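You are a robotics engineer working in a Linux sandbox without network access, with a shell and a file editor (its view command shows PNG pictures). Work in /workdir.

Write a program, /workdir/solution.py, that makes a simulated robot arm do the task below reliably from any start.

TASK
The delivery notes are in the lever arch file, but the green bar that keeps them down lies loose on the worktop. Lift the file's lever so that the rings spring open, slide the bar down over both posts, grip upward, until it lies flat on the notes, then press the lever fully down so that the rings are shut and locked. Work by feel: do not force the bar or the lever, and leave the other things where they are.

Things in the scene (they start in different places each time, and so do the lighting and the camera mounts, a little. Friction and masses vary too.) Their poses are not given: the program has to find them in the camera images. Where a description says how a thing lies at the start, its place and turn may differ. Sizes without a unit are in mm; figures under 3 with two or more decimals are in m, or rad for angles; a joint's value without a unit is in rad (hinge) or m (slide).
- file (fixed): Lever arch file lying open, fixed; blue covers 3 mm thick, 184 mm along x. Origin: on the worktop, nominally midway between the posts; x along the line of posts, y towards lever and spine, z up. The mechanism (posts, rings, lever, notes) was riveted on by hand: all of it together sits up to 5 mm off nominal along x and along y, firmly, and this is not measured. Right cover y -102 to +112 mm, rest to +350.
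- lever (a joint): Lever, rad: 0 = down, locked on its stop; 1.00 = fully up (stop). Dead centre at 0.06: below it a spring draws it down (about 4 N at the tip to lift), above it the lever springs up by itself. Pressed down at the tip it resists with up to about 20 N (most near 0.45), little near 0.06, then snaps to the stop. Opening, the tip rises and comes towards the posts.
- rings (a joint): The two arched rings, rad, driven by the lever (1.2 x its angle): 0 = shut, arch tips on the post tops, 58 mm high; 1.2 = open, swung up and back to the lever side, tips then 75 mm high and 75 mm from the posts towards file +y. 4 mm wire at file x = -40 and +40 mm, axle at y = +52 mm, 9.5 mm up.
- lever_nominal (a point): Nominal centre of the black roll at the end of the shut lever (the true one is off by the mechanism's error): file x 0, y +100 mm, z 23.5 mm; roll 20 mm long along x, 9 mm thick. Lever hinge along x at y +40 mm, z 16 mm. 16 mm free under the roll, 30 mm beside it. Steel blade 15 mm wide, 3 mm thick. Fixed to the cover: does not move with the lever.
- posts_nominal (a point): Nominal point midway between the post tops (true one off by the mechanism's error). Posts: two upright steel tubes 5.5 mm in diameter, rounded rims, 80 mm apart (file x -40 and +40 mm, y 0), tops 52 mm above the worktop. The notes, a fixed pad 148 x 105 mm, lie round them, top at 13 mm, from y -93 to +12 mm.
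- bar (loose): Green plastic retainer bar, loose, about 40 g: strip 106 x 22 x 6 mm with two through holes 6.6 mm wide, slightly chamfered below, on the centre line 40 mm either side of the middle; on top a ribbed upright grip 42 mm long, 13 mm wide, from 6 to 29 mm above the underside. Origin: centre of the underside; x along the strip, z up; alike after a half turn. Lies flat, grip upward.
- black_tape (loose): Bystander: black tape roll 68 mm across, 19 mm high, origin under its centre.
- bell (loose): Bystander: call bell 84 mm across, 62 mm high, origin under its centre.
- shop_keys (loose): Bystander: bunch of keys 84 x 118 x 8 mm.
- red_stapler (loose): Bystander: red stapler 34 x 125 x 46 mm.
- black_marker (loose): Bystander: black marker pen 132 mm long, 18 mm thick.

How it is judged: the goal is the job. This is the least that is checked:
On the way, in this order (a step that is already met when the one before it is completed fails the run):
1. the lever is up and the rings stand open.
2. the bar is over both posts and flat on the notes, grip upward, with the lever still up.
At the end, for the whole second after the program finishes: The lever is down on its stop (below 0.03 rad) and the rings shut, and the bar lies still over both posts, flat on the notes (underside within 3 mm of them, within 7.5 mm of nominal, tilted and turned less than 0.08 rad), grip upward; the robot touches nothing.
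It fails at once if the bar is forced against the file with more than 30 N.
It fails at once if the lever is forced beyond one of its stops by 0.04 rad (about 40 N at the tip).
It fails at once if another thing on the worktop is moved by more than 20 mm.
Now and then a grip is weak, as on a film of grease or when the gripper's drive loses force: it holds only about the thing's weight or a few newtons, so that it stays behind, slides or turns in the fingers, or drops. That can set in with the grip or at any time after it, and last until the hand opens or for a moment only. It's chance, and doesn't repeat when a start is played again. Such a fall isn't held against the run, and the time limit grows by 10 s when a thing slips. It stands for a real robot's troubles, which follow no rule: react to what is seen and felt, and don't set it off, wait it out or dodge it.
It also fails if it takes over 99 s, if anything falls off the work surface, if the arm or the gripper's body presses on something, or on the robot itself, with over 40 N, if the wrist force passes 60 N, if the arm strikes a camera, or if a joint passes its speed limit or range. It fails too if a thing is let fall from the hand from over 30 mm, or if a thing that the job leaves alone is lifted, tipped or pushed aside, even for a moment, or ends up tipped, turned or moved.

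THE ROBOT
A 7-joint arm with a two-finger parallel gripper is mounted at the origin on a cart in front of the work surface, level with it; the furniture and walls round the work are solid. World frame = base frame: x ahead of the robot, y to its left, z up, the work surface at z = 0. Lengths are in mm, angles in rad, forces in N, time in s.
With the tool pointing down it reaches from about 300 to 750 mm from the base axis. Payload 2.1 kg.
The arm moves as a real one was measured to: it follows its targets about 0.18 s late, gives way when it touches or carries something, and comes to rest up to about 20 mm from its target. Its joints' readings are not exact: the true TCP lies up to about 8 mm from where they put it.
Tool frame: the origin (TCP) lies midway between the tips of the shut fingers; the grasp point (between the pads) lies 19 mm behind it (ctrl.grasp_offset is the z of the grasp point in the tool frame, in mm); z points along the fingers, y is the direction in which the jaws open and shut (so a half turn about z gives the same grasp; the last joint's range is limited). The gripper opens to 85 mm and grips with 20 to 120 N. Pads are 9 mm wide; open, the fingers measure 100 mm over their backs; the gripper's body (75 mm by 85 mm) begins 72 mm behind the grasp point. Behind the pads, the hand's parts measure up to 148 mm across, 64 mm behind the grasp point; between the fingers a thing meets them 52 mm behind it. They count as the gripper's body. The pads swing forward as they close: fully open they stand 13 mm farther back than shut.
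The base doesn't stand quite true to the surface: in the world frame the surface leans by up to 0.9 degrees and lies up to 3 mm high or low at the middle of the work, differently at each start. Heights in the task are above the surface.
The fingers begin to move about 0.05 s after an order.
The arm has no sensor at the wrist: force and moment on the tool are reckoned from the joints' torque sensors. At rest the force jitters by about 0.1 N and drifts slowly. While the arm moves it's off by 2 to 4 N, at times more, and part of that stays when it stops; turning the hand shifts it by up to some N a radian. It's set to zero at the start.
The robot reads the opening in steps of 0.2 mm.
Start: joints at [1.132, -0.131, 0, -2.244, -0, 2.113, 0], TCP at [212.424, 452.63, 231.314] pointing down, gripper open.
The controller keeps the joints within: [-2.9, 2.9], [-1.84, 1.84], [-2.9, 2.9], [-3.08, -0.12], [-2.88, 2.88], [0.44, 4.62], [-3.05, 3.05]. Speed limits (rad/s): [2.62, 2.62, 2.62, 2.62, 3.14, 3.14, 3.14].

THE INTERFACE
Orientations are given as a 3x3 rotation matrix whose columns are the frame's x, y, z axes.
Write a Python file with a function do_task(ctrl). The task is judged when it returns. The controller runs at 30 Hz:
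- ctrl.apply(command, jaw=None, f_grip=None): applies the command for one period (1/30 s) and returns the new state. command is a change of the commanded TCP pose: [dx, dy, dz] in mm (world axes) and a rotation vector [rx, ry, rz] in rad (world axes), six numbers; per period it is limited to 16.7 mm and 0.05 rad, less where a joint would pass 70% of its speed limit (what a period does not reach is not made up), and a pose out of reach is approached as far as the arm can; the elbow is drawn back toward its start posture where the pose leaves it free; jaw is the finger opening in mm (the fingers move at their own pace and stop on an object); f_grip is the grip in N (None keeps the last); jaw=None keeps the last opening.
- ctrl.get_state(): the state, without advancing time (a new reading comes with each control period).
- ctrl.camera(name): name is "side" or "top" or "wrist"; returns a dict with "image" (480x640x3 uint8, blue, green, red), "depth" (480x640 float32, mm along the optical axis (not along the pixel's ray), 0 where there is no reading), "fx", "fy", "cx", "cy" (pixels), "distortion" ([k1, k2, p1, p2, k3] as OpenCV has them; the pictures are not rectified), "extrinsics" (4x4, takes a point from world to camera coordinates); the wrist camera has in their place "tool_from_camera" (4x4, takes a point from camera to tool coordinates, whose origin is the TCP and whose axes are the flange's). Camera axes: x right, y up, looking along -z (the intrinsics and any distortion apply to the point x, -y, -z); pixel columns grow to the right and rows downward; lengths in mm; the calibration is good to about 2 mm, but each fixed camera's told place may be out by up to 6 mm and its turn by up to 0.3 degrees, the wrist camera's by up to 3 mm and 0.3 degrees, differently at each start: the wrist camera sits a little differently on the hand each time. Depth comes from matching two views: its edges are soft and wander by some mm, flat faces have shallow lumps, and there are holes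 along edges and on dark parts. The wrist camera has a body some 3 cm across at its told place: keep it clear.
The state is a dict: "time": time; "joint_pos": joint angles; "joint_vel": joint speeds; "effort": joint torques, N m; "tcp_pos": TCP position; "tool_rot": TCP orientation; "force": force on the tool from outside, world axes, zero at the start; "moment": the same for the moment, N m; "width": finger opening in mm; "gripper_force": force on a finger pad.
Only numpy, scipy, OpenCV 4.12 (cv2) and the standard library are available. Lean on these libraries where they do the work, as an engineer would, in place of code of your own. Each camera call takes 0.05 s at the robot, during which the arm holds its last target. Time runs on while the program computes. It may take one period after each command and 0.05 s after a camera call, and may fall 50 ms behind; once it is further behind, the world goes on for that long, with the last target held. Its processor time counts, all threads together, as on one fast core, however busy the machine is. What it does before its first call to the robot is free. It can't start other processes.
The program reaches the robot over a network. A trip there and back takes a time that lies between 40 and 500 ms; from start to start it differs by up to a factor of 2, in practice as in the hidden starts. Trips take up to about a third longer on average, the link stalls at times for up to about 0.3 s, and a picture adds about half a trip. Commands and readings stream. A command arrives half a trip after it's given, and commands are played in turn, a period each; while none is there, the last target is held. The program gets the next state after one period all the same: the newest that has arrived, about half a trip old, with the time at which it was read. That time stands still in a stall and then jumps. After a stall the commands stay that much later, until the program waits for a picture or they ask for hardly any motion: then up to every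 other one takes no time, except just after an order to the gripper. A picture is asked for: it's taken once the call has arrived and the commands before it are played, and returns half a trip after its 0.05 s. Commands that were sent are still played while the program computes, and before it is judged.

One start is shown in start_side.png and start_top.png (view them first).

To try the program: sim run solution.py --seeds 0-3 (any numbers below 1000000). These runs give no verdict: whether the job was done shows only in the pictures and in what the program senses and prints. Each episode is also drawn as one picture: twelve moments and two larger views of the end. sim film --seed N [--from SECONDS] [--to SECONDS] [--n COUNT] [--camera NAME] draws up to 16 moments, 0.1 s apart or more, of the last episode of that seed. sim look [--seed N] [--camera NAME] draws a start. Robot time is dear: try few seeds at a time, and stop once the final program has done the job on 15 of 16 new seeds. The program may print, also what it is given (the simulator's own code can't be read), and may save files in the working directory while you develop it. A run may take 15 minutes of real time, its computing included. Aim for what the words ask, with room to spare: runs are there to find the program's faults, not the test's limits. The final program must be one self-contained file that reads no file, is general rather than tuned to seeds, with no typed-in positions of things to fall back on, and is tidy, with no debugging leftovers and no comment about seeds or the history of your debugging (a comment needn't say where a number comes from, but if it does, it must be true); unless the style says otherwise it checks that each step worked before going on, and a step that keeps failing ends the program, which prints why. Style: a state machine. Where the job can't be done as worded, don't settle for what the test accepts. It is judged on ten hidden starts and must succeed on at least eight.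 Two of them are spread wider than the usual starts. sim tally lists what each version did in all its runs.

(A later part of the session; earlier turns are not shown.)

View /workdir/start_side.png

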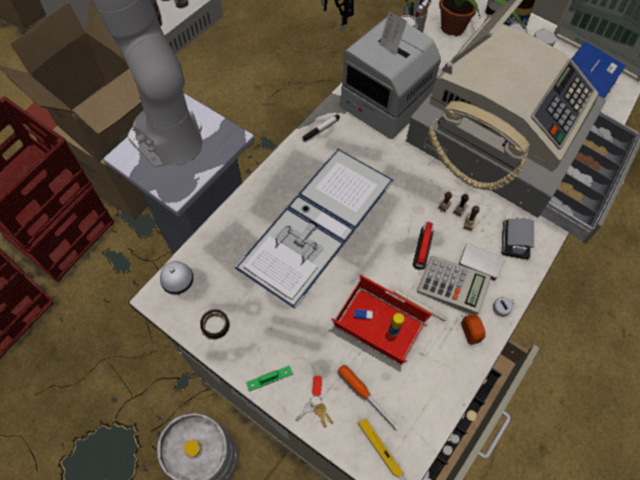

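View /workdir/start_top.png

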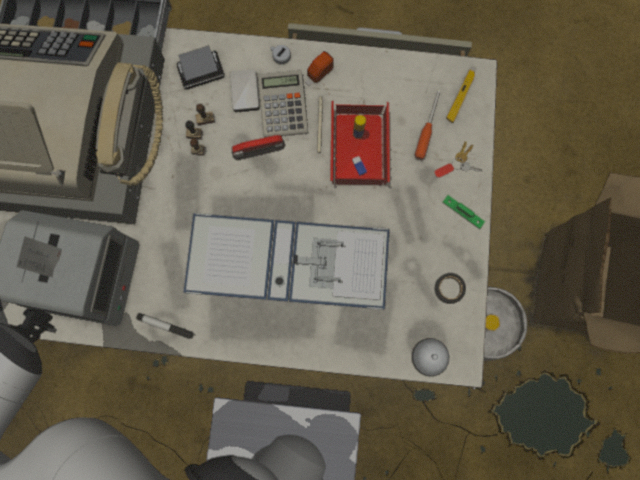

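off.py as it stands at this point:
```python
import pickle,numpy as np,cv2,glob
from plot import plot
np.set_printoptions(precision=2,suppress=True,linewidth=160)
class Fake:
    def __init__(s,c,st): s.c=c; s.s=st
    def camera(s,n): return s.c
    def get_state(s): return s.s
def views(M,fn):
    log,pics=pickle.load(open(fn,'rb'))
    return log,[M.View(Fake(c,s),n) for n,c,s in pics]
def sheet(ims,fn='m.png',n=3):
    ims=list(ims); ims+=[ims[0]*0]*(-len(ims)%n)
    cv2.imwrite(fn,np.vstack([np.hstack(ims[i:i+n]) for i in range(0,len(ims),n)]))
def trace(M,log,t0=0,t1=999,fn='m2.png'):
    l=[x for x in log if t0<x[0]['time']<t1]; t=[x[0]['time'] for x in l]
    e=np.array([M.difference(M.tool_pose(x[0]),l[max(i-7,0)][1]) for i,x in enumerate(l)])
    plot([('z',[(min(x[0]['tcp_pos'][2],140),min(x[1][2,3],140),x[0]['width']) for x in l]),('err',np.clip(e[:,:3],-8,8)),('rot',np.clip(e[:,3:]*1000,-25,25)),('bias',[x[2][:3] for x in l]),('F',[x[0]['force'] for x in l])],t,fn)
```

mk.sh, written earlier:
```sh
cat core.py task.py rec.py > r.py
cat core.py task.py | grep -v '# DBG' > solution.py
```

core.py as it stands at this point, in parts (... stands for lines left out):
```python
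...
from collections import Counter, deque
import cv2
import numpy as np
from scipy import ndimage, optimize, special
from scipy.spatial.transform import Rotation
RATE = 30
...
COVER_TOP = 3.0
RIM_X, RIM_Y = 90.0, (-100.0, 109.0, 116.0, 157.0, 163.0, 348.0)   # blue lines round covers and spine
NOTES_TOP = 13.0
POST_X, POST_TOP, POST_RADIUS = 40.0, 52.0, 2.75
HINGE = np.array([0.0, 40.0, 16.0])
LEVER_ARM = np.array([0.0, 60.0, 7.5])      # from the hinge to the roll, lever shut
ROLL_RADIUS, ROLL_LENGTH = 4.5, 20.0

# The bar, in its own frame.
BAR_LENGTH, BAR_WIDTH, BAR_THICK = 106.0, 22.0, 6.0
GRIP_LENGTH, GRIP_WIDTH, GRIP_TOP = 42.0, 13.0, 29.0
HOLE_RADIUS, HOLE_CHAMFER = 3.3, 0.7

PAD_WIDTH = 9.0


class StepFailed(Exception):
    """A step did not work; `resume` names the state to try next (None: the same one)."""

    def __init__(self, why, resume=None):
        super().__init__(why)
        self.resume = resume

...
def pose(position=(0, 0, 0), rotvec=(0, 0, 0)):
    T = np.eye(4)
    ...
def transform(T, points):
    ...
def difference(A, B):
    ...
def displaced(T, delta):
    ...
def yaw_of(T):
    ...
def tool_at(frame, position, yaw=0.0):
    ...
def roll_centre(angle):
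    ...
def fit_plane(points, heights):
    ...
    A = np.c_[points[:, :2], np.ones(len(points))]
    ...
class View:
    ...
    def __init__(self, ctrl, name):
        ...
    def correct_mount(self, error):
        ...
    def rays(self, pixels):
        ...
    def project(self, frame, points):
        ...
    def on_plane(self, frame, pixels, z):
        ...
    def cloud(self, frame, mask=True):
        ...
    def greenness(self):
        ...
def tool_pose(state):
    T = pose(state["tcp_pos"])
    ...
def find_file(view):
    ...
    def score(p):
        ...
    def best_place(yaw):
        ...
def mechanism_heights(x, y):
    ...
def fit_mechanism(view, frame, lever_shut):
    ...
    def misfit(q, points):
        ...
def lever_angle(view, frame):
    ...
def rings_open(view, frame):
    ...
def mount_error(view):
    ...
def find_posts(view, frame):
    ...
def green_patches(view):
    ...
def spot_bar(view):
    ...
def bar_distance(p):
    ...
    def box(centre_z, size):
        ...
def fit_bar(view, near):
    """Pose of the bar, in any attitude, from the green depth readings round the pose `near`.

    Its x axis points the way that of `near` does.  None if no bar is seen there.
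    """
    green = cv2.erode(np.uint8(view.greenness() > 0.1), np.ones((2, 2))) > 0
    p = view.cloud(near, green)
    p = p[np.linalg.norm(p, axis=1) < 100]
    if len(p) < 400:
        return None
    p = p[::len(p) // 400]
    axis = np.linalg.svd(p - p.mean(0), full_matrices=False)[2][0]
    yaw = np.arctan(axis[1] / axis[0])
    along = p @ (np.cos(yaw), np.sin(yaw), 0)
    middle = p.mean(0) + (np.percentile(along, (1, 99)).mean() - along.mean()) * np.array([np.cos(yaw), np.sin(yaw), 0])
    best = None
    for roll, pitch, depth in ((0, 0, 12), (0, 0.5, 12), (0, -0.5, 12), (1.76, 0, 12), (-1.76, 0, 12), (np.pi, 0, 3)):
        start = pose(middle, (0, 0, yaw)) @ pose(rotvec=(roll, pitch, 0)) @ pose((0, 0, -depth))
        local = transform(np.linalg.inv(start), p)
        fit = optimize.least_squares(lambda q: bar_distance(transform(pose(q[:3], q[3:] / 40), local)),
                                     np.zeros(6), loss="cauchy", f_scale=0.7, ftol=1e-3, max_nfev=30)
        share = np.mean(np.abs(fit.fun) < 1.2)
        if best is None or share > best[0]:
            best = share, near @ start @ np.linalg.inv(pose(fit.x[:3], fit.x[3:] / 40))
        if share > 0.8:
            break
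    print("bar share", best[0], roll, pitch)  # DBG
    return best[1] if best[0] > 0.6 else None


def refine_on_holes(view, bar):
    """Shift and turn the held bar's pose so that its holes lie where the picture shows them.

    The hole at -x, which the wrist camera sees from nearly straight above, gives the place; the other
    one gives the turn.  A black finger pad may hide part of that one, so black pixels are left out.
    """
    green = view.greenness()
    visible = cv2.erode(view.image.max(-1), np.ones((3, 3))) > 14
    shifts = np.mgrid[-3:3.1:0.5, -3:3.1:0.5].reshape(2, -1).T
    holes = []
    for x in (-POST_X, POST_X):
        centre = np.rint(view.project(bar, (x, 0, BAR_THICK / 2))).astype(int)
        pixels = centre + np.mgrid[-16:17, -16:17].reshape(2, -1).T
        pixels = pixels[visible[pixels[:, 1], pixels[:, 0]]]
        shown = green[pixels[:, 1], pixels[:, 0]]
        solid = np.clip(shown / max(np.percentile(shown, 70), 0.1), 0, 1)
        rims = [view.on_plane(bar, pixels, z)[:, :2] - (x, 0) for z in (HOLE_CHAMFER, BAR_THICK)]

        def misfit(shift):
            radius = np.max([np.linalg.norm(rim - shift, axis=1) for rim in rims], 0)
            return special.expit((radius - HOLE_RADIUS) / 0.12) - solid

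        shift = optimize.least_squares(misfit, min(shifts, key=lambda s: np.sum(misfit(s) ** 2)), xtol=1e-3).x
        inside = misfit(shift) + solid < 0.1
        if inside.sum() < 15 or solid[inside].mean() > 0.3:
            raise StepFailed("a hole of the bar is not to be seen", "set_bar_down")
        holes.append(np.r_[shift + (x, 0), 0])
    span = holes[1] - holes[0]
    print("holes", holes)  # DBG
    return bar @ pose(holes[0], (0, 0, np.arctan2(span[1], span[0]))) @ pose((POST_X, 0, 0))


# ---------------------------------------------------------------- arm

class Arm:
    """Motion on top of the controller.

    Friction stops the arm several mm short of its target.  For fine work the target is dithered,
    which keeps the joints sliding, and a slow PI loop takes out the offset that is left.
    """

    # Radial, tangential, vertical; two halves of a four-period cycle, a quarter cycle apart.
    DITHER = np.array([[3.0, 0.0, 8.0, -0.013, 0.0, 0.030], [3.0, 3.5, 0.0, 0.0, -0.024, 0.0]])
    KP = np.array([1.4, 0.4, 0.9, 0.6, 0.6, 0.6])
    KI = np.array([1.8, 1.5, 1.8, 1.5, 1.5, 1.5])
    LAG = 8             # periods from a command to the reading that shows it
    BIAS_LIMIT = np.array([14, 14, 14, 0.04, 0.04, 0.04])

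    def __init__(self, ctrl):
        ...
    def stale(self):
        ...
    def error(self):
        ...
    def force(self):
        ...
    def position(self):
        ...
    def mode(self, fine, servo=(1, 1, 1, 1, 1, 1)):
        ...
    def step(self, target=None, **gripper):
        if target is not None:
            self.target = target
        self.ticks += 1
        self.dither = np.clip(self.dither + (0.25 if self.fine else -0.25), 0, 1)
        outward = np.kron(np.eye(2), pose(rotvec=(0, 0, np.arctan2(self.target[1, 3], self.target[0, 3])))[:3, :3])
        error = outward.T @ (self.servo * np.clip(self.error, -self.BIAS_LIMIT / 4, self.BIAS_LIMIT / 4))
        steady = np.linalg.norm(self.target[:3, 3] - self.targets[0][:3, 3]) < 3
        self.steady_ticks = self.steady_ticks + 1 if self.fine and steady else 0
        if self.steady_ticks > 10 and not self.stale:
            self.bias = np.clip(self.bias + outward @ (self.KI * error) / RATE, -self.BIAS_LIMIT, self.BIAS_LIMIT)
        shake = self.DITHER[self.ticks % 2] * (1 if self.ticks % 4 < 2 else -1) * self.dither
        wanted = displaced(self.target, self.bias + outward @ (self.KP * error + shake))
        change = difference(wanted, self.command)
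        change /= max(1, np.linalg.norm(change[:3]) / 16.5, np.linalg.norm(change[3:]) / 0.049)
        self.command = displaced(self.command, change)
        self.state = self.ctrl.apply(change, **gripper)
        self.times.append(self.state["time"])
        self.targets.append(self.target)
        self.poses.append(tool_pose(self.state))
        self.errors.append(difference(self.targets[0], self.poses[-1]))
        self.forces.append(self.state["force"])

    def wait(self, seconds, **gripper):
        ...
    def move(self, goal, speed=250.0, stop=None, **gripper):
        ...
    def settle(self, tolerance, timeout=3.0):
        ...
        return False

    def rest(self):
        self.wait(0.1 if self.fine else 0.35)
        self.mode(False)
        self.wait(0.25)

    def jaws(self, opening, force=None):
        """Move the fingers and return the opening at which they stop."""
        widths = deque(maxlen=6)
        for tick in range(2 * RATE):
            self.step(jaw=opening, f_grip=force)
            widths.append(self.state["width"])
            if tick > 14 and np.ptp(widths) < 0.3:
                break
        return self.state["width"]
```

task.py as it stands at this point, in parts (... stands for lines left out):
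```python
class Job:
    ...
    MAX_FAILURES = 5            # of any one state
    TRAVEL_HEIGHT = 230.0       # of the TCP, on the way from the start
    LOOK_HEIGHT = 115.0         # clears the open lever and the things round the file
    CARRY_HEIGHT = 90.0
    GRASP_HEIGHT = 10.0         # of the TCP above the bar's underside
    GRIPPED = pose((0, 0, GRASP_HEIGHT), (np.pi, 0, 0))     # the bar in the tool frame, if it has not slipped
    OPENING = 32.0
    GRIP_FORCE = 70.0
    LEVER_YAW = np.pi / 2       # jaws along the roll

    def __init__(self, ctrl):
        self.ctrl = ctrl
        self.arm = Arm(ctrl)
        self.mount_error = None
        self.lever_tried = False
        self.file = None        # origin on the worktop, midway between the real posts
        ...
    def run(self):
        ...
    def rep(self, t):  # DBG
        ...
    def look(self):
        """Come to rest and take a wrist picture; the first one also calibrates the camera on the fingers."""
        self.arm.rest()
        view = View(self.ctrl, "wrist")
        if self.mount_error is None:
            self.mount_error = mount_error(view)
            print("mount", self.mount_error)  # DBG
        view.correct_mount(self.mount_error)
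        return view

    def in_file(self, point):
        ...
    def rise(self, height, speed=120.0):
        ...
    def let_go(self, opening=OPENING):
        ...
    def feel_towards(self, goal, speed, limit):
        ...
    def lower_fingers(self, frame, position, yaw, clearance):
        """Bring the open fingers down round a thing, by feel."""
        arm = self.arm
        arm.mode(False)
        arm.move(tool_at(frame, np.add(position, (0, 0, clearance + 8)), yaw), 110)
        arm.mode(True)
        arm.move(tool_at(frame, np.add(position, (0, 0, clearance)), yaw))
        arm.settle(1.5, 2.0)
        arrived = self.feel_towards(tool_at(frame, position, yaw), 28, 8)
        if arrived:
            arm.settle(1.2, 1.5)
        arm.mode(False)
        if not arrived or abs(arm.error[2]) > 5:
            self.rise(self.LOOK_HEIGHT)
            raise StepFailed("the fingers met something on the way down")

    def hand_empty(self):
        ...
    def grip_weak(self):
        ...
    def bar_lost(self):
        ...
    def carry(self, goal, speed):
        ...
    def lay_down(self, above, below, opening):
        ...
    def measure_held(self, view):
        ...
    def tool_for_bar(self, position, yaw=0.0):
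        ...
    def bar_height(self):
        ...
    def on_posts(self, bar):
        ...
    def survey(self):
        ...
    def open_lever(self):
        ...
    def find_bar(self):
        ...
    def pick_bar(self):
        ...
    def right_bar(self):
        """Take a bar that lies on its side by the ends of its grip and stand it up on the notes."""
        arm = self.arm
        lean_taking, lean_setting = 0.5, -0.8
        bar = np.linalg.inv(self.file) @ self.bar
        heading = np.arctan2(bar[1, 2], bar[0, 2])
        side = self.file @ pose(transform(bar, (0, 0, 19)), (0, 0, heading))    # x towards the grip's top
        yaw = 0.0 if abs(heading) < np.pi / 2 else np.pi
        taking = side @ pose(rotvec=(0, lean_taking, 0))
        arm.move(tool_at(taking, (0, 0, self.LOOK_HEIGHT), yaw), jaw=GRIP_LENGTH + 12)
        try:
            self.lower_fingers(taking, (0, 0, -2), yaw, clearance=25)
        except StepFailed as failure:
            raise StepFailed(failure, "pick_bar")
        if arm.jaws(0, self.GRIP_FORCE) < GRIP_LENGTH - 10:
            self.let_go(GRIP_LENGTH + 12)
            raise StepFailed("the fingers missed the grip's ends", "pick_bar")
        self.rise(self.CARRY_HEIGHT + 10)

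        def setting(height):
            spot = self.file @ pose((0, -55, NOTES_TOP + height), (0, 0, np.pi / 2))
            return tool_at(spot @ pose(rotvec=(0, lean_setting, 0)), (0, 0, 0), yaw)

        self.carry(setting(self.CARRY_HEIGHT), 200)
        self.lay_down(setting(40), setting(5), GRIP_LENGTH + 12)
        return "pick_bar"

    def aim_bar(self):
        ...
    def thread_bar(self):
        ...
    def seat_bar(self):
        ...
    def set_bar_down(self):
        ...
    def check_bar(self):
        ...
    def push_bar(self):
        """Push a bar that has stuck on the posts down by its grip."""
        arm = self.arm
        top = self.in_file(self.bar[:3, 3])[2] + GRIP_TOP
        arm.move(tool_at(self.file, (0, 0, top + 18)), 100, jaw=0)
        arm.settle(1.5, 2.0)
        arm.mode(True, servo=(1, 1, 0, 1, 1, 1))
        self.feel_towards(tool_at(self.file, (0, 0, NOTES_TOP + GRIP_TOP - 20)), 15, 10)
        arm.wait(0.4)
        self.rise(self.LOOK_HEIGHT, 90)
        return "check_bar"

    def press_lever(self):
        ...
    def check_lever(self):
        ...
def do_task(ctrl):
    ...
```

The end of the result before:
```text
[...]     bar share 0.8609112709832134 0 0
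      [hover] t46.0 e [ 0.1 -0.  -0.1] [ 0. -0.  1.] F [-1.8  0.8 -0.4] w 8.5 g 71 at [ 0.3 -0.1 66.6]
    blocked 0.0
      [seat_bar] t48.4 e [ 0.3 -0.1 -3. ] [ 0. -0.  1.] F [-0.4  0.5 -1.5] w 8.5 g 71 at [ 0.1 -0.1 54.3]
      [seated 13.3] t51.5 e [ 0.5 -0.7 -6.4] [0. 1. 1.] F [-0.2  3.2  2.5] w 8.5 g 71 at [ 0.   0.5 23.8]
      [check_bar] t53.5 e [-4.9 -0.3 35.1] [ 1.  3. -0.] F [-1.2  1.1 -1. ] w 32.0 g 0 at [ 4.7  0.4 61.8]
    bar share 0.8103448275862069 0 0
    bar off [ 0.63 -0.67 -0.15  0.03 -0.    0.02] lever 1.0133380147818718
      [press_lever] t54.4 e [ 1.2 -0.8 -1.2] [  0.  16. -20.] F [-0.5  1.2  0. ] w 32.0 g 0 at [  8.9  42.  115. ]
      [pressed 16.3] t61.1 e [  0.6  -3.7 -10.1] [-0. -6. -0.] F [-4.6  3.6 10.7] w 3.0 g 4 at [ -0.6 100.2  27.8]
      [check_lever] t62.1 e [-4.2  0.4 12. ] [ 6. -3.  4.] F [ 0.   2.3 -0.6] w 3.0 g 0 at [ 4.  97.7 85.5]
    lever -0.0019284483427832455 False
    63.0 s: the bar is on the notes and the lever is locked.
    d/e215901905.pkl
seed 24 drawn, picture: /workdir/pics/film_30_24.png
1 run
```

```bash
cd /workdir; sed -n '3,/thread_bar/p' oi_posts.txt | cut -c1-150; cat >> inj.py <<'E'
    if where.startswith('tip'):
        oa=Job.aim_bar
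        def aim_bar(s):
            if not done:
                done.append(1); sg=1 if where=='tip' else -1
                p=s.in_file(s.arm.position); T=s.file@pose((p[0],p[1],0),(0,0,yaw_of(np.linalg.inv(s.file)@s.bar)))
                s.arm.move(tool_at(T@pose((0,0,90),(sg*.95,0,0)),(0,0,0))); s.arm.move(tool_at(T@pose((0,0,42),(sg*.95,0,0)),(0,0,0)),60); s.arm.wait(.5); s.arm.wait(.6,jaw=60); s.rise(115); s.arm.move(tool_at(T,(0,0,115)))
                raise StepFailed('injected','find_bar')
            return oa(s)
        Job.aim_bar=aim_bar
E
for w in tip:25; do (cat r.py inj.py; echo "_inject('${w%:*}')") > ri_${w%:*}.py; sim run ri_${w%:*}.py --seeds ${w#*:} > oi_${w%:*}.txt; sed -n '1,2p;/aim_bar/,$p' oi_${w%:*}.txt | grep -vE "holes|held|slip |posts " | cut -c1-170; done
```

```text
  printed:
      [survey] t0.0 e [0. 0. 0.] [0. 0. 0.] F [0. 0. 0.] w 85.5 g 0 at None
      [open_lever] t1.9 e [16.   0.  -0.8] [-11.   2.  24.] F [-1.   1.8  0.1] w 32.0 g 0 at [-45.1 120.7 230.8]
    mount [ 0.6 -0.6  0. ]
      [at roll] t6.9 e [ 0.4 -0.3 -0.5] [-1.  2. -1.] F [-1.   0.4  0. ] w 32.0 g 0 at [ -0.5 100.2  17. ]
      [lifted] t9.4 e [-0.9 -4.1  6.5] [-9. -5. 11.] F [-4.3  0.4  2.2] w 15.9 g 63 at [ 0.3 93.8 36.5]
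    lever 1.0179791749484408
      [pick_bar] t11.4 e [-0.9 -3.7 -0.3] [-16.   9.   4.] F [-1.1  1.6  1.1] w 32.0 g 0 at [  0.4  93.  115.4]
    bar share 0.8620689655172413 0 0
    bar [ 4.91 -4.34 -2.38 -0.01  0.   -0.02]
      [at bar] t18.3 e [ 0.2 -0.5 -1.1] [3. 3. 1.] F [-4.  -3.4 -0.3] w 32.0 g 0 at [ 118.  -209.1    8.6]
    20.9 s, pick_bar: the grip has gone weak
      [pick_bar] t20.9 e [-3.  -1.6  4.3] [-4. 15. -5.] F [-4.7 -3.3  1.4] w 32.0 g 0 at [ 120.9 -207.6   94.6]
    bar share 0.855036855036855 0 0
    bar [-0.04 -0.42 -2.45 -0.02  0.    0.03]
      [at bar] t24.8 e [ 0.4 -0.2 -1. ] [4. 1. 3.] F [-2.7 -3.6 -0.3] w 32.0 g 0 at [ 117.8 -209.8    8.5]
      [aim_bar] t26.3 e [-2.2  1.1  6.3] [ 6. 10.  4.] F [-5.4 -3.9 -0.8] w 8.1 g 70 at [ 120.3 -210.7   67.4]
    bar share 0.8530120481927711 0 0
    slip [-0.42  0.5   1.08] [-19.64   0.71  42.34]
    holes [array([-40.05,  -0.75,   0.  ]), array([39.94,  1.58,  0.  ])]
    held [-0.47  0.08  1.08 -0.02  1.13 13.31]
    posts [array([-39.96,  -1.29,  51.5 ]), array([39.95, -1.29, 51.5 ])] 79.91033523006824
      [thread_bar] t28.8 e [ 0.2 -0.1 -0.4] [1. 2. 2.] F [-2.5 -3.6 -1.7] w 8.1 g 70 at [ 49.5 -23.7  78.8]
seed 25: ran (43.84 s, 0.42 s of it while the program computed)
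  peaks (forces smoothed over 0.04 s; joint_speed as a share of its limit): {'wrist_N': 7.08, 'joint_speed': 0.56}
      [aim_bar] t25.5 e [-1.4  1.7  6.8] [4. 8. 3.] F [-1.3 -0.1  1.8] w 8.3 g 71 at [  49.7 -248.1   67.6]
    30.4 s, aim_bar: injected
      [find_bar] t30.4 e [-94.   54.7 -22.3] [54. 99.  3.] F [-0.9  0.6  1.2] w 59.9 g 0 at [ 146.8 -297.6  136.2]
      [pick_bar] t32.6 e [-264.2  126.2  -62.1] [ 23. -48. -19.] F [-0.7  0.8  2.2] w 32.0 g 0 at [191.3  88.3 289.6]
    bar share 0.945273631840796 0 0
    bar [ 27.6   20.08 -27.69   0.     0.07  -0.03]
    34.9 s, pick_bar: the bar needs another look from right above
      [pick_bar] t34.9 e [-204.7  101.4  -51.9] [68. 29. 41.] F [-1.7  0.3  3.4] w 32.0 g 0 at [ 191.7 -276.5  164.8]
    36.0 s, pick_bar: the bar is not where it was thought to be
      [find_bar] t36.0 e [-193.8   94.2  -52.4] [77. 33.  0.] F [-1.8 -0.2  2.2] w 32.0 g 0 at [ 207.  -248.   165.5]
      [pick_bar] t38.1 e [-203.7   92.   -50.1] [ 69. -33.   1.] F [-2.2 -0.5  1.7] w 32.0 g 0 at [128.8 119.1 278.3]
    bar share 0.8842504743833017 3.141592653589793 0
    bar [19.3  11.97  1.19  1.66  2.64 -0.07]
    40.5 s, pick_bar: the bar lies upside down
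      [pick_bar] t40.5 e [-192.8   98.4  -48.8] [90. 45. 40.] F [-2.6  0.7  2.1] w 32.0 g 0 at [ 179.4 -273.6  161.9]
    41.7 s, pick_bar: the bar is not where it was thought to be
    Giving up: pick_bar keeps failing (the bar is not where it was thought to be).
    d/e216004248.pkl
seed 25 drawn, picture: /workdir/pics/film_31_25.png
1 run
```

View /workdir/pics/film_31_25.png

```bash
cd /workdir; sed -n '3,/aim_bar/p' oi_tip.txt | cut -c1-150; python3 -c "
import core as M
from off import *
log,V=views(M,'d/e216004248.pkl')
for s,t,*_ in log[::12]:
    if 25<s['time']<31: print('%.1f'%s['time'],s['joint_pos'],s['tcp_pos'],t[:3,3])
"
```

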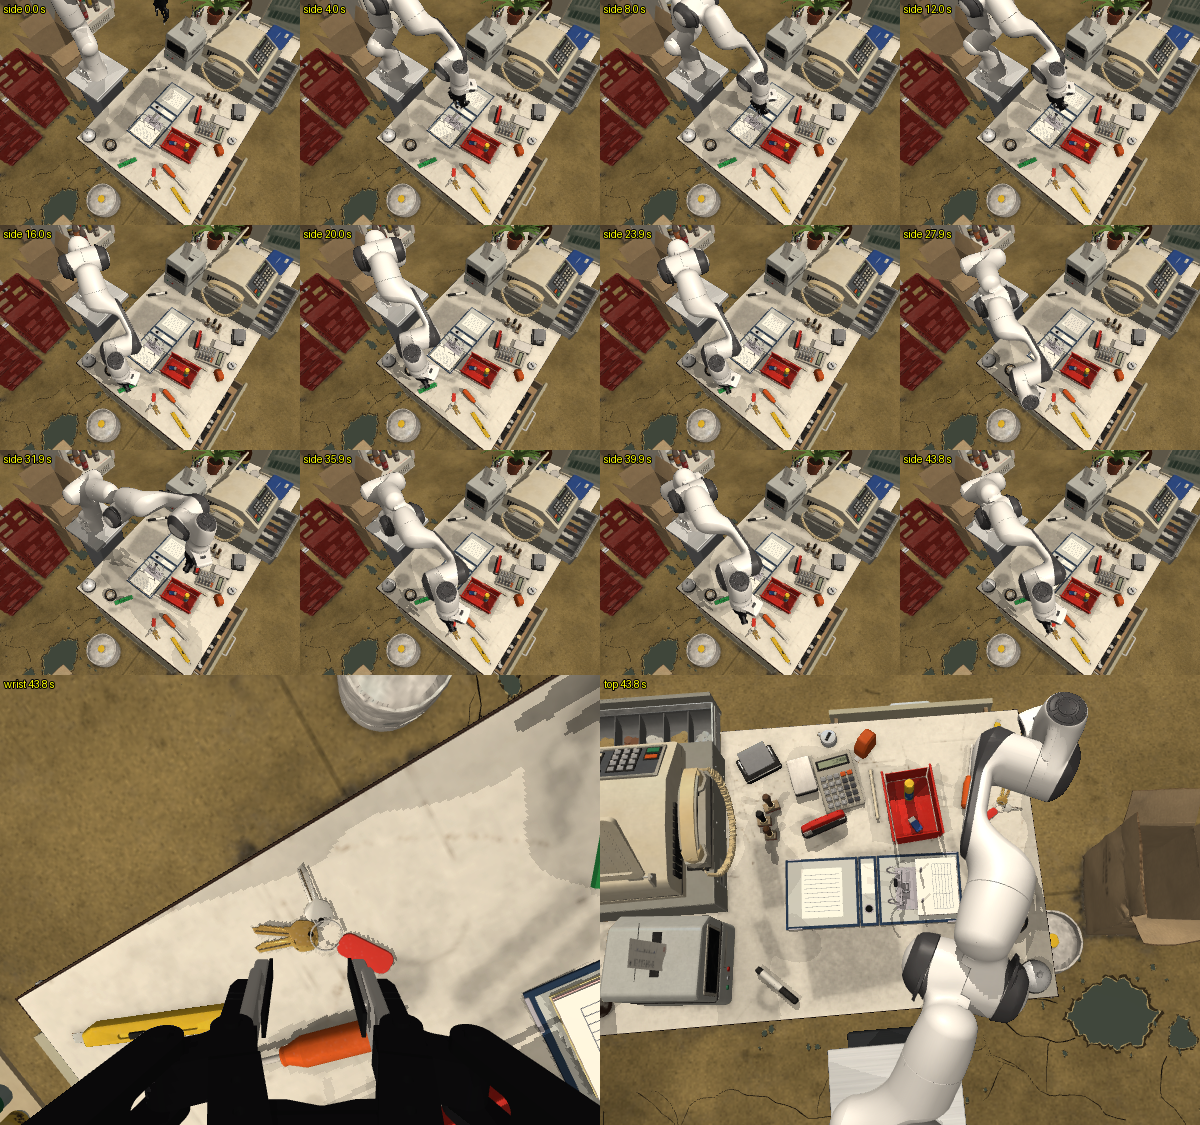

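```text
  printed:
      [survey] t0.0 e [0. 0. 0.] [0. 0. 0.] F [0. 0. 0.] w 85.5 g 0 at None
      [open_lever] t2.1 e [17.2 -3.7 -0.9] [-15.  -0.  23.] F [-0.2 -0.2  1.6] w 32.0 g 0 at [-38.  127.  230.8]
    mount [1.03 1.53 0.  ]
      [at roll] t7.2 e [ 0.1 -0.3 -0.2] [-0.  1. -1.] F [-2.4  0.9  2.3] w 32.0 g 0 at [ -0.1 100.3  16.7]
      [lifted] t9.4 e [ 0.1 -2.8  3.3] [-10.  -1.   8.] F [-3.5  0.2  5.8] w 16.1 g 64 at [-0.3 93.6 37. ]
    lever 1.001094725326437
      [pick_bar] t11.3 e [-1.5 -3.2  0.1] [-15.  10.  -1.] F [-2.3  1.5  1.6] w 32.0 g 0 at [  1.3  93.4 115. ]
    bar share 0.8602409638554217 0 0
    bar [ 5.64 -8.72 -3.55 -0.01  0.   -0.03]
      [at bar] t17.0 e [ 0.1 -0.4 -0.8] [ 1.  1. -0.] F [-2.1  0.6  0.7] w 32.0 g 0 at [  47.  -246.4    7.1]
    20.0 s, pick_bar: the grip has gone weak
      [pick_bar] t20.0 e [-3.3 -1.   4.9] [-4. 15. -2.] F [-2.1  2.   1. ] w 32.0 g 0 at [  50.4 -245.5   94.6]
    bar share 0.8690476190476191 0 0
    bar [ 1.13  0.03 -3.93 -0.01  0.02 -0.01]
      [at bar] t24.0 e [ 0.2 -0.3 -0.8] [1. 1. 2.] F [-2.3  1.2  2.5] w 32.0 g 0 at [  48.1 -246.4    6.9]
      [aim_bar] t25.5 e [-1.4  1.7  6.8] [4. 8. 3.] F [-1.3 -0.1  1.8] w 8.3 g 71 at [  49.7 -248.1   67.6]
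25.1 [-0.55  0.63 -0.01 -1.72 -0.01  2.37 -1.59] [ 572.22 -360.24   28.42] [ 570.6  -358.63   67.82]
25.5 [-0.55  0.55 -0.01 -1.72 -0.01  2.29 -1.59] [ 571.9  -360.04   79.35] [ 570.53 -358.13   99.46]
25.9 [-0.55  0.53 -0.01 -1.69 -0.01  2.2  -1.59] [ 564.88 -355.75   98.49] [ 570.86 -358.5    99.72]
26.3 [-0.55  0.78 -0.01 -1.26 -0.01  1.66 -1.59] [ 536.55 -338.18   91.52] [ 571.54 -359.29   99.73]
26.7 [-0.55  1.16 -0.01 -0.76 -0.01  1.25 -1.59] [ 503.78 -318.48   41.97] [ 571.92 -359.72   99.74]
27.1 [-0.55  1.19 -0.02 -0.55 -0.01  1.13 -1.59] [ 521.89 -329.97   96.32] [ 571.97 -360.1    75.74]
27.5 [-0.55  1.22 -0.02 -0.59 -0.01  1.19 -1.59] [ 520.53 -329.58   58.17] [ 572.02 -360.48   51.75]
27.9 [-0.55  1.23 -0.02 -0.6  -0.01  1.21 -1.59] [ 519.63 -329.15   45.88] [ 572.02 -360.48   51.75]
28.3 [-0.55  1.23 -0.02 -0.6  -0.01  1.21 -1.59] [ 519.69 -329.2    45.85] [ 572.02 -360.48   51.75]
28.7 [-0.55  1.23 -0.02 -0.6  -0.01  1.21 -1.59] [ 519.72 -329.17   45.86] [ 572.   -360.4    57.15]
29.1 [-0.55  1.22 -0.02 -0.59 -0.01  1.19 -1.59] [ 520.8  -329.72   62.94] [ 571.88 -359.41  119.33]
29.5 [-0.55  1.2  -0.02 -0.46 -0.01  1.05 -1.59] [ 520.77 -328.18  122.79] [ 571.87 -359.32  124.74]
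29.9 [-0.55  1.32 -0.01 -0.2  -0.01  1.11 -1.59] [ 566.77 -354.21  125.08] [ 571.87 -359.32  124.74]
30.3 [-0.55  1.32 -0.   -0.16 -0.01  1.45 -1.59] [ 663.05 -412.18  146.28] [ 571.87 -359.32  124.74]
30.7 [-0.55  1.33  0.01 -0.16 -0.01  1.59 -1.59] [ 697.44 -432.23  152.74] [ 560.22 -308.12  136.8 ]
```

```bash
cd /workdir; python3 - <<'E'
def rp(a,b):
    global s
    assert a in s,a
    s=s.replace(a,b)
s=open('core.py').read()
rp("    BIAS_LIMIT = np.array([14, 14, 14, 0.04, 0.04, 0.04])\n","""    ERROR_LIMIT = np.array([3.5, 3.5, 3.5, 0.01, 0.01, 0.01])
    BIAS_LIMIT = np.array([20, 20, 20, 0.06, 0.06, 0.06])
""")
rp("-self.BIAS_LIMIT / 4, self.BIAS_LIMIT / 4","-self.ERROR_LIMIT, self.ERROR_LIMIT")
rp('''    def jaws(self''','''    def catch_up(self):
        """At rest: if the controller has cut commands short, make up for them and return True."""
        goal, actual = self.target, tool_pose(self.ctrl.get_state())
        miss = difference(goal, actual)
        if np.linalg.norm(miss[:3]) < 18 and np.linalg.norm(miss[3:]) < 0.07:
            return False
        self.target = self.command = actual
        self.bias = np.zeros(6)
        self.move(goal, 150)
        return True

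    def jaws(self''')
open('core.py','w').write(s)
s=open('task.py').read()
rp('''        view = View(self.ctrl, "wrist")
''','''        view = View(self.ctrl, "wrist")
        if self.arm.catch_up():
            print("catch up")  # DBG
            self.arm.rest()
            view = View(self.ctrl, "wrist")
''')
rp('''        arm.settle(1.5, 2.0)
        arrived = self.feel_towards(tool_at(frame, position, yaw), 28, 8)
''','''        arm.settle(1.5, 2.5)
        arrived = np.linalg.norm(arm.error[:3]) < 6 and self.feel_towards(tool_at(frame, position, yaw), 28, 8)
''')
rp('"the fingers met something on the way down"','"the fingers did not get down to their place"')
rp('''        lean_taking, lean_setting = 0.5, -0.8
''','')
rp('''        taking = side @''','''        lean_taking, lean_setting = 0.5, -0.8
        if np.hypot(*transform(side, (140, 0, 0))[:2]) > self.REACH:
            lean_taking = lean_setting = 0.0        # too far out for the wrist to lean: only bring the bar nearer
        taking = side @''')
rp('''    GRIP_FORCE = 70.0
''','''    GRIP_FORCE = 70.0
    REACH = 720.0
''')
open('task.py','w').write(s)
s=open('inj.py').read()
rp("p=s.in_file(s.arm.position); T=s.file@pose((p[0],p[1],0),(0,0,yaw_of(np.linalg.inv(s.file)@s.bar)))","T=s.file@pose((0,-60 if sg>0 else -45,13),(0,0,.2*sg)); s.arm.move(tool_at(T,(0,0,90)))")
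rp("(0,0,42),(sg*.95","(0,0,32 if sg>0 else 45),(sg*.95")
rp("raise StepFailed('injected','find_bar')","s.bar=T; raise StepFailed('injected','find_bar')")
open('inj.py','w').write(s)
E
sh mk.sh
for w in tip:26; do (cat r.py inj.py; echo "_inject('${w%:*}')") > ri_${w%:*}.py; sim run ri_${w%:*}.py --seeds ${w#*:} > oi_${w%:*}.txt; sed -n '1,2p;/aim_bar/,$p' oi_${w%:*}.txt | grep -vE "holes|held|slip |posts " | cut -c1-170; done
```

```text
seed 26: ran (58.18 s, 0.66 s of it while the program computed)
  peaks (forces smoothed over 0.04 s; joint_speed as a share of its limit): {'wrist_N': 17.09, 'joint_speed': 0.53}
      [aim_bar] t18.6 e [-2.9 -1.3 15.5] [-10.   7.  -2.] F [ 0.7  0.5 -3. ] w 8.3 g 71 at [-127.7 -185.7   58.6]
    24.8 s, aim_bar: injected
      [find_bar] t24.8 e [-15.7  -3.4  -0.2] [-96. -19. -22.] F [ 0.2  0.2 -0.5] w 59.9 g 0 at [ 15.8 -56.9 126.1]
      [pick_bar] t26.3 e [-4.5  2.1 -2.9] [  8.  18. -23.] F [-0.3  1.2 -0.3] w 32.0 g 0 at [-75.5 197.8 232.8]
    bar share 0.8625592417061612 0 0
    bar [ 11.68 -10.    12.06  -0.01   0.    -0.03]
      [at bar] t31.4 e [ 0.3  0.3 -0.2] [ 2.  4. -2.] F [-0.3 -1.6 -0.5] w 32.0 g 0 at [  3.3 -53.8  22. ]
      [aim_bar] t32.7 e [-2.1  1.  14.6] [ 2.  7. -1.] F [-1.2  1.1 -0.9] w 8.3 g 70 at [  5.5 -54.4  56.9]
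    bar share 0.8543689320388349 0 0
      [thread_bar] t34.8 e [ 0.1  0.7 -0. ] [ 0. -1. -1.] F [ 1.1 -0.  -0.3] w 8.3 g 70 at [ 49.4 -25.1  78.6]
    bar share 0.8405797101449275 0 0
      [hover] t39.1 e [0.1 0.1 0.1] [0. 1. 1.] F [-0.8  1.8 -1.2] w 8.3 g 70 at [-1.2 -0.  66.8]
    blocked 0.0
      [seat_bar] t41.6 e [ 0.4  0.  -3. ] [ 0. -0.  1.] F [ 0.2  1.9 -0.5] w 8.3 g 70 at [-1.4  0.  54.8]
      [seated 13.4] t44.3 e [ 0.4 -0.4 -5. ] [-0.  1. -1.] F [-1.3  0.2  3.3] w 8.3 g 71 at [-1.3  0.5 24.3]
      [check_bar] t46.1 e [-5.3  2.4 11.8] [4. 8. 1.] F [-0.3  1.5 -1.8] w 32.0 g 0 at [ 4.1 -2.2 85.3]
    bar share 0.8453865336658354 0 0
    bar off [ 0.68 -0.55 -0.25  0.03  0.    0.01] lever 1.012722795975807
      [press_lever] t47.0 e [ 0.9 -1.  -1.4] [  1.  16. -20.] F [ 0.1  0.7 -1.4] w 32.0 g 0 at [  9.5  42.1 115. ]
      [pressed 13.0] t54.5 e [  1.8  -4.1 -11.7] [ 1. -9.  1.] F [-2.1  0.8  9.2] w 3.0 g 8 at [ -1.6 100.5  26.2]
      [check_lever] t55.6 e [-3.6  1.3 10.8] [ 8. -3.  6.] F [ 0.5  0.  -1.9] w 3.0 g 0 at [ 3.5 96.8 88. ]
    lever -0.0075165732691241105 False
    56.5 s: the bar is on the notes and the lever is locked.
    d/e216147199.pkl
seed 26 drawn, picture: /workdir/pics/film_32_26.png
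1 run
```

```bash
cd /workdir; cat >> inj.py <<'E'
    if where=='side':
        oa=Job.aim_bar
        def aim_bar(s):
            if not done:
                done.append(1); T=s.file@pose((0,-55,13)); a=s.arm
                a.move(tool_at(T,(0,0,90))); s.lay_down(tool_at(T,(0,0,30)),tool_at(T,(0,0,0)),32)
                B=fit_bar(s.look(),T); S=s.file@pose(s.in_file(B[:3,3])+(0,0,20),(0,0,np.pi/2))
                tk=S@pose(rotvec=(0,.7,0)); a.move(tool_at(tk,(0,0,115)),jaw=56); s.lower_fingers(tk,(0,0,-3),0,25); a.jaws(0,70); s.rise(80)
                f=lambda h:tool_at(S@pose((0,0,h))@pose(rotvec=(0,-.85,0)),(0,0,0))
                a.move(f(50)); s.lay_down(f(15),f(-25),56); s.bar=T
                raise StepFailed('injected','pick_bar')
            return oa(s)
        Job.aim_bar=aim_bar
E
for w in side:26; do (cat r.py inj.py; echo "_inject('${w%:*}')") > ri_${w%:*}.py; sim run ri_${w%:*}.py --seeds ${w#*:} > oi_${w%:*}.txt; sed -n '1,2p;/aim_bar/,$p' oi_${w%:*}.txt | grep -vE "holes|held|slip |posts " | cut -c1-170; done
```

```text
seed 26: ran (74.64 s, 0.68 s of it while the program computed)
  peaks (forces smoothed over 0.04 s; joint_speed as a share of its limit): {'wrist_N': 7.4, 'joint_speed': 0.62}
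      [aim_bar] t18.6 e [-3.  -1.3 18.7] [-10.   7.  -1.] F [ 0.8  0.6 -3.2] w 8.3 g 71 at [-128.  -185.5   55.4]
    bar share 0.8644859813084113 0 0
    39.2 s, aim_bar: injected
      [pick_bar] t39.2 e [-11.9   1.4   7.7] [-10.  28.  -3.] F [ 0.2  3.1 -1.5] w 56.1 g 0 at [ 16.8 -59.8  91.7]
    bar share 0.7061611374407583 3.141592653589793 0
    bar [10.33  1.68 26.5   0.14 -0.   -0.05]
      [at bar] t45.6 e [ 0.3 -0.2 -0.8] [1. 3. 2.] F [ 0.5  1.3 -2.1] w 32.0 g 0 at [ 10.3 -55.1  37.1]
    47.6 s, pick_bar: the fingers missed the grip
      [pick_bar] t47.6 e [-2.2  0.2 23.9] [-1. 13. -4.] F [-0.2  2.5 -1. ] w 32.0 g 0 at [ 12.5 -55.2  71.2]
    bar share 0.6882217090069284 3.141592653589793 0
    bar [ 0.42  0.02 26.37  0.15 -0.    0.  ]
      [at bar] t52.0 e [ 0.3 -0.  -0.6] [2. 2. 0.] F [ 0.   1.3 -2.1] w 32.0 g 0 at [ 11.1 -55.6  36.8]
    54.0 s, pick_bar: the fingers missed the grip
      [pick_bar] t54.0 e [-2.6 -3.4 13.1] [ -7.  11. -13.] F [-0.2 -1.7 -0.3] w 32.0 g 0 at [ 13.9 -52.2  82. ]
    bar share 0.6768149882903981 3.141592653589793 0
    bar [-0.52 -0.05 26.24  0.14  0.    0.  ]
      [at bar] t58.2 e [ 0.4 -0.2 -0.4] [1. 1. 0.] F [-1.6 -0.7 -1.3] w 32.0 g 0 at [ 10.8 -55.7  36.6]
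    60.2 s, pick_bar: the fingers missed the grip
      [pick_bar] t60.2 e [-2.5 -3.4 13.1] [ -7.  10. -12.] F [ 0.7 -0.6 -0.8] w 32.0 g 0 at [ 13.6 -52.4  82. ]
    bar share 0.6789838337182448 3.141592653589793 0
    bar [-2.64  0.48 26.32  0.13  0.    0.  ]
      [at bar] t64.3 e [ 0.4 -0.3 -0.2] [1. 1. 0.] F [-0.4  0.6 -0.3] w 32.0 g 0 at [  8.4 -55.3  36.5]
    66.3 s, pick_bar: the fingers missed the grip
      [pick_bar] t66.3 e [-2.5 -3.6 13.2] [ -7.   9. -12.] F [-0.9  0.2 -1.5] w 32.0 g 0 at [ 11.2 -51.9  82. ]
    bar share 0.6845794392523364 3.141592653589793 0
    bar [ 2.17  0.32 26.48  0.14  0.    0.  ]
      [at bar] t70.5 e [-0.1 -0.5 -0.7] [ 2.  3. -0.] F [ 0.6  1.1 -0.3] w 32.0 g 0 at [ 11.5 -55.2  37. ]
    72.6 s, pick_bar: the fingers missed the grip
    Giving up: pick_bar keeps failing (the fingers missed the grip).
    d/e216281217.pkl
seed 26 drawn, picture: /workdir/pics/film_33_26.png
1 run
```

```bash
cd /workdir; cat > t7.py <<'E'
import core as M,time
from off import *
log,V=views(M,'d/e216281217.pkl')
F=M.fit_mechanism(V[1],M.find_file(V[0]),True); T=F@M.pose((10,-55,0))
o=[]
for v in V[-5:]:
    t=time.time(); b=M.fit_bar(v,T); print(None if b is None else M.difference(np.linalg.inv(T)@b,np.eye(4)),time.time()-t)
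v=V[-1]; p=v.cloud(T,v.greenness()>.1); a=np.full((480,640,3),255,np.uint8)
for q in p: cv2.circle(a,(int(320+q[1]*8),int(450-q[2]*8)),1,(0,0,255) if abs(q[0])<18 else (255,0,0))
sheet([v.image,a],n=2)
E
python3 t7.py
```

View /workdir/m.png

```text
bar share 0.7061611374407583 3.141592653589793 0
[ 2.78 -1.57 26.45  0.13 -0.   -0.06] 0.08503532409667969
bar share 0.6882217090069284 3.141592653589793 0
[ 3.48 -2.   26.38  0.15  0.   -0.05] 0.08279991149902344
bar share 0.6721311475409836 3.141592653589793 0
[ 3.29 -2.28 26.24  0.13  0.   -0.05] 0.08912277221679688
bar share 0.674364896073903 3.141592653589793 0
[ 1.02 -2.12 26.34  0.13  0.   -0.05] 0.07655549049377441
bar share 0.6822429906542056 3.141592653589793 0
[ 3.37 -2.17 26.46  0.14  0.   -0.05] 0.09799909591674805
```

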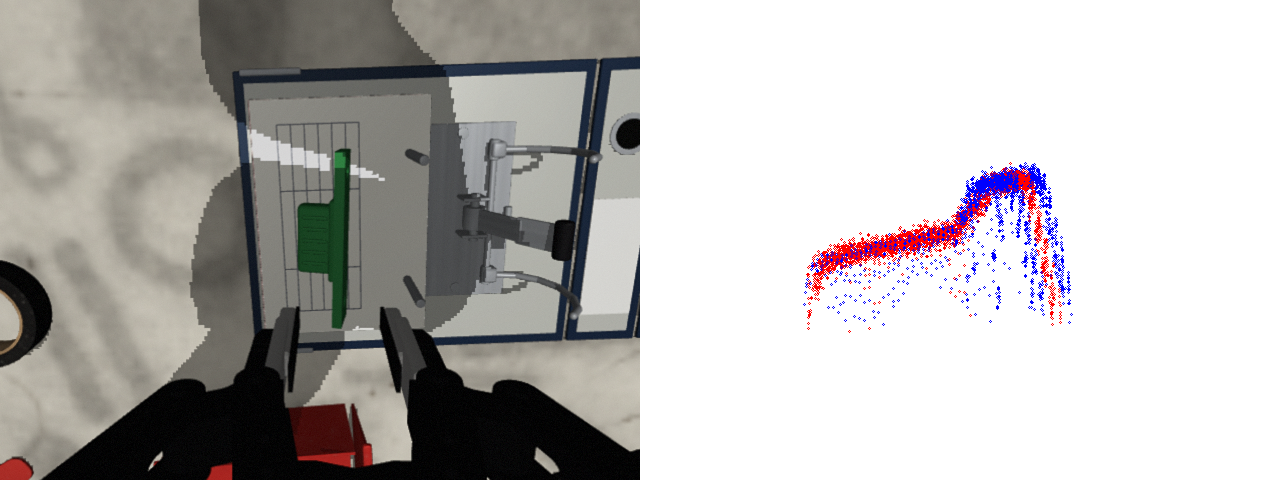

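```bash
cd /workdir; python3 - <<'E'
def rp(a,b):
    global s
    assert a in s,a
    s=s.replace(a,b)
s=open('core.py').read()
rp('''    for roll, pitch, depth in ((0, 0, 12), (0, 0.5, 12), (0, -0.5, 12), (1.76, 0, 12), (-1.76, 0, 12), (np.pi, 0, 3)):
        start = pose(middle, (0, 0, yaw)) @ pose(rotvec=(roll, pitch, 0)) @ pose((0, 0, -depth))
''','''    for roll, pitch, seen in BAR_ATTITUDES:
        start = pose(middle, (0, 0, yaw)) @ pose(rotvec=(roll, pitch, 0)) @ pose(np.negative(seen))
''')
rp('''HOLE_CHAMFER = 3.3, 0.7
''','''HOLE_CHAMFER = 3.3, 0.7
# Ways it may lie or hang: roll, pitch and the middle of what is then seen from above.
BAR_ATTITUDES = ((0, 0, (0, 0, 12)), (0, 0.5, (0, 0, 12)), (0, -0.5, (0, 0, 12)),
                 (1.76, 0, (0, 8, 11)), (-1.76, 0, (0, -8, 11)), (0.8, 0, (0, 4, 12)), (-0.8, 0, (0, -4, 12)),
                 (np.pi, 0, (0, 0, 0)))
''')
open('core.py','w').write(s)
E
python3 t7.py
```

```text
bar share 0.9146919431279621 1.76 0
[ 4.17 11.17 23.49  1.8  -0.04 -0.03] 0.05583000183105469
bar share 0.9214780600461894 1.76 0
[ 3.94 10.65 23.51  1.81 -0.04 -0.04] 0.055776119232177734
bar share 0.892271662763466 1.76 0
[ 3.8  10.47 23.23  1.79 -0.04 -0.04] 0.0504605770111084
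bar share 0.9030023094688222 1.76 0
[ 4.22 10.4  23.35  1.8  -0.04 -0.04] 0.049326419830322266
bar share 0.9065420560747663 1.76 0
[ 3.9  10.42 23.45  1.81 -0.04 -0.04] 0.05794954299926758
```

```bash
cd /workdir; sed -i 's/best\[0\] > 0.6 else/best[0] > 0.7 else/' core.py; sh mk.sh; for w in side:26; do (cat r.py inj.py; echo "_inject('${w%:*}')") > ri_${w%:*}.py; sim run ri_${w%:*}.py --seeds ${w#*:} > oi_${w%:*}.txt; sed -n '1,2p;/aim_bar/,$p' oi_${w%:*}.txt | grep -vE "holes|held|slip |posts " | cut -c1-170; done; sim film --seed 26 --from 41 --to 58 --n 16 --camera side
```

```text
seed 26: ran (91.58 s, 0.72 s of it while the program computed)
  peaks (forces smoothed over 0.04 s; joint_speed as a share of its limit): {'wrist_N': 17.11, 'joint_speed': 0.61}
      [aim_bar] t18.6 e [-3.  -1.4 17.6] [-10.   7.  -1.] F [ 0.5  0.5 -3. ] w 8.3 g 71 at [-128.2 -185.6   56.6]
    bar share 0.8434579439252337 0 0
    39.3 s, aim_bar: injected
      [pick_bar] t39.3 e [-12.    1.4   7.5] [-10.  29.  -3.] F [ 0.1  3.3 -2. ] w 56.1 g 0 at [ 17.9 -59.5  91.9]
    bar share 0.9383886255924171 1.76 0
    bar [11.63 13.49 23.4   1.8   0.   -0.02]
      [right_bar] t42.0 e [ 2.4 -2.5 -1.8] [-11.  24. -17.] F [ 0.3  0.8 -0.6] w 32.0 g 0 at [ 12.7 -52.5 116.9]
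      [pick_bar] t57.0 e [-9.5  1.1 28.6] [-1. 28. -4.] F [ 0.1  2.8 -1.2] w 54.0 g 0 at [  9.1 -56.   69.2]
    bar share 0.8657074340527577 0 0
    bar [ 4.93 -5.92 11.39 -0.01  0.01 -0.03]
      [at bar] t63.0 e [ 0.1 -0.2  0.1] [-1.  5.  0.] F [0.5 2.  0.1] w 32.0 g 0 at [  6.6 -59.7  21.1]
      [aim_bar] t64.3 e [-2.4  2.5 15.1] [10.  8.  3.] F [ 1.1  0.9 -1. ] w 8.3 g 70 at [  8.8 -62.3  56.3]
    bar share 0.8746987951807229 0 0
      [thread_bar] t66.5 e [-0.3  0.  -0.1] [ 0.  0. -0.] F [-0.7 -0.1 -1.9] w 8.3 g 70 at [ 49.8 -24.7  78.8]
    bar share 0.8253588516746412 0 0
      [hover] t70.8 e [ 0.  -0.1  0. ] [0. 1. 1.] F [-0.1  0.6 -0.6] w 8.3 g 70 at [ 0.4  0.2 66.4]
    blocked 0.0
      [seat_bar] t75.2 e [ 1.2 -0.  -4.5] [-0. -5. -0.] F [ 0.2  0.7 -0.6] w 8.3 g 70 at [-0.7  0.1 54.2]
      [seated 13.4] t78.1 e [ 0.8 -0.6 -7. ] [ 0.  2. -4.] F [-1.1  1.8  2.9] w 8.3 g 71 at [-0.3  0.6 23.8]
      [check_bar] t79.9 e [-1.1  2.5 15.2] [ 5.  3. -1.] F [-1.5  1.7 -0.6] w 32.0 g 0 at [ 1.3 -2.1 81.7]
    bar share 0.8608490566037735 0 0
    bar off [ 0.34 -0.63 -0.19  0.01  0.    0.02] lever 1.0115379796162591
      [press_lever] t80.8 e [ 5.  -0.8 -1.6] [  3.  11. -24.] F [ 0.2  0.7 -1.7] w 32.0 g 0 at [  5.4  42.2 115.1]
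      [pressed 14.0] t87.9 e [  1.6  -3.9 -10.8] [ 0. -9.  1.] F [-4.3  2.4  8.8] w 3.0 g 8 at [ -1.4 100.3  26.3]
      [check_lever] t89.0 e [-5.9  1.3 11.4] [7. 4. 6.] F [ 1.   1.1 -1.1] w 3.0 g 0 at [ 5.8 96.8 86.7]
    lever -0.006153217119568205 False
    89.9 s: the bar is on the notes and the lever is locked.
    d/e216468819.pkl
seed 26 drawn, picture: /workdir/pics/film_34_26.png
1 run
picture: /workdir/pics/part_1_26.png
```

```bash
cd /workdir; cat > t8.py <<'E'
import core as M
from off import *
log,V=views(M,'d/e216468819.pkl')
d=pickle.load(open(sorted(glob.glob('d/start*'))[0],'rb'))
p=np.vstack([M.View(Fake(d[n],d['s']),n).cloud(np.eye(4)) for n in('top','side','wrist')])
H=np.zeros((250,350)); m=(p[:,0]>0)&(p[:,0]<1000)&(abs(p[:,1])<700)&(p[:,2]<450); q=p[m]
np.maximum.at(H,(((1000-q[:,0])/4).astype(int),((700-q[:,1])/4).astype(int)),q[:,2])
a=cv2.resize(cv2.applyColorMap(np.uint8(np.clip(H/300*255,0,255)),cv2.COLORMAP_TURBO),None,fx=4,fy=4,interpolation=0)
for s,*_ in log[:90]:
    t=s['tcp_pos']; cv2.circle(a,(int(700-t[1]),int(1000-t[0])),3,(255,255,255),-1)
print([s['tcp_pos'].round() for s,*_ in log[:70:8]])
for y in range(300,600,50): print(y,[int(H[(1000-x)//4-2:(1000-x)//4+2,(700-y)//4-2:(700-y)//4+2].max()) for x in range(240,520,30)])
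cv2.imwrite('m.png',a)
E
python3 t8.py
```

View /workdir/m.png

```text
[array([212., 452., 230.]), array([212., 452., 230.]), array([234., 431., 224.]), array([301., 357., 225.]), array([375., 258., 228.]), array([431., 163., 227.]), array([478.,  95., 230.]), array([498.,  75., 224.]), array([504.,  81., 173.])]
300 [8, 13, 24, 12, 11, 13, 15, 14, 13, 12]
350 [11, 12, 13, 10, 12, 11, 12, 14, 13, 9]
400 [427, 16, 236, 234, 233, 230, 229, 220, 187, 122]
450 [334, 436, 449, 238, 239, 247, 229, 223, 191, 123]
500 [13, 234, 349, 255, 316, 312, 297, 227, 196, 128]
550 [198, 141, 240, 260, 269, 231, 231, 230, 203, 130]
```

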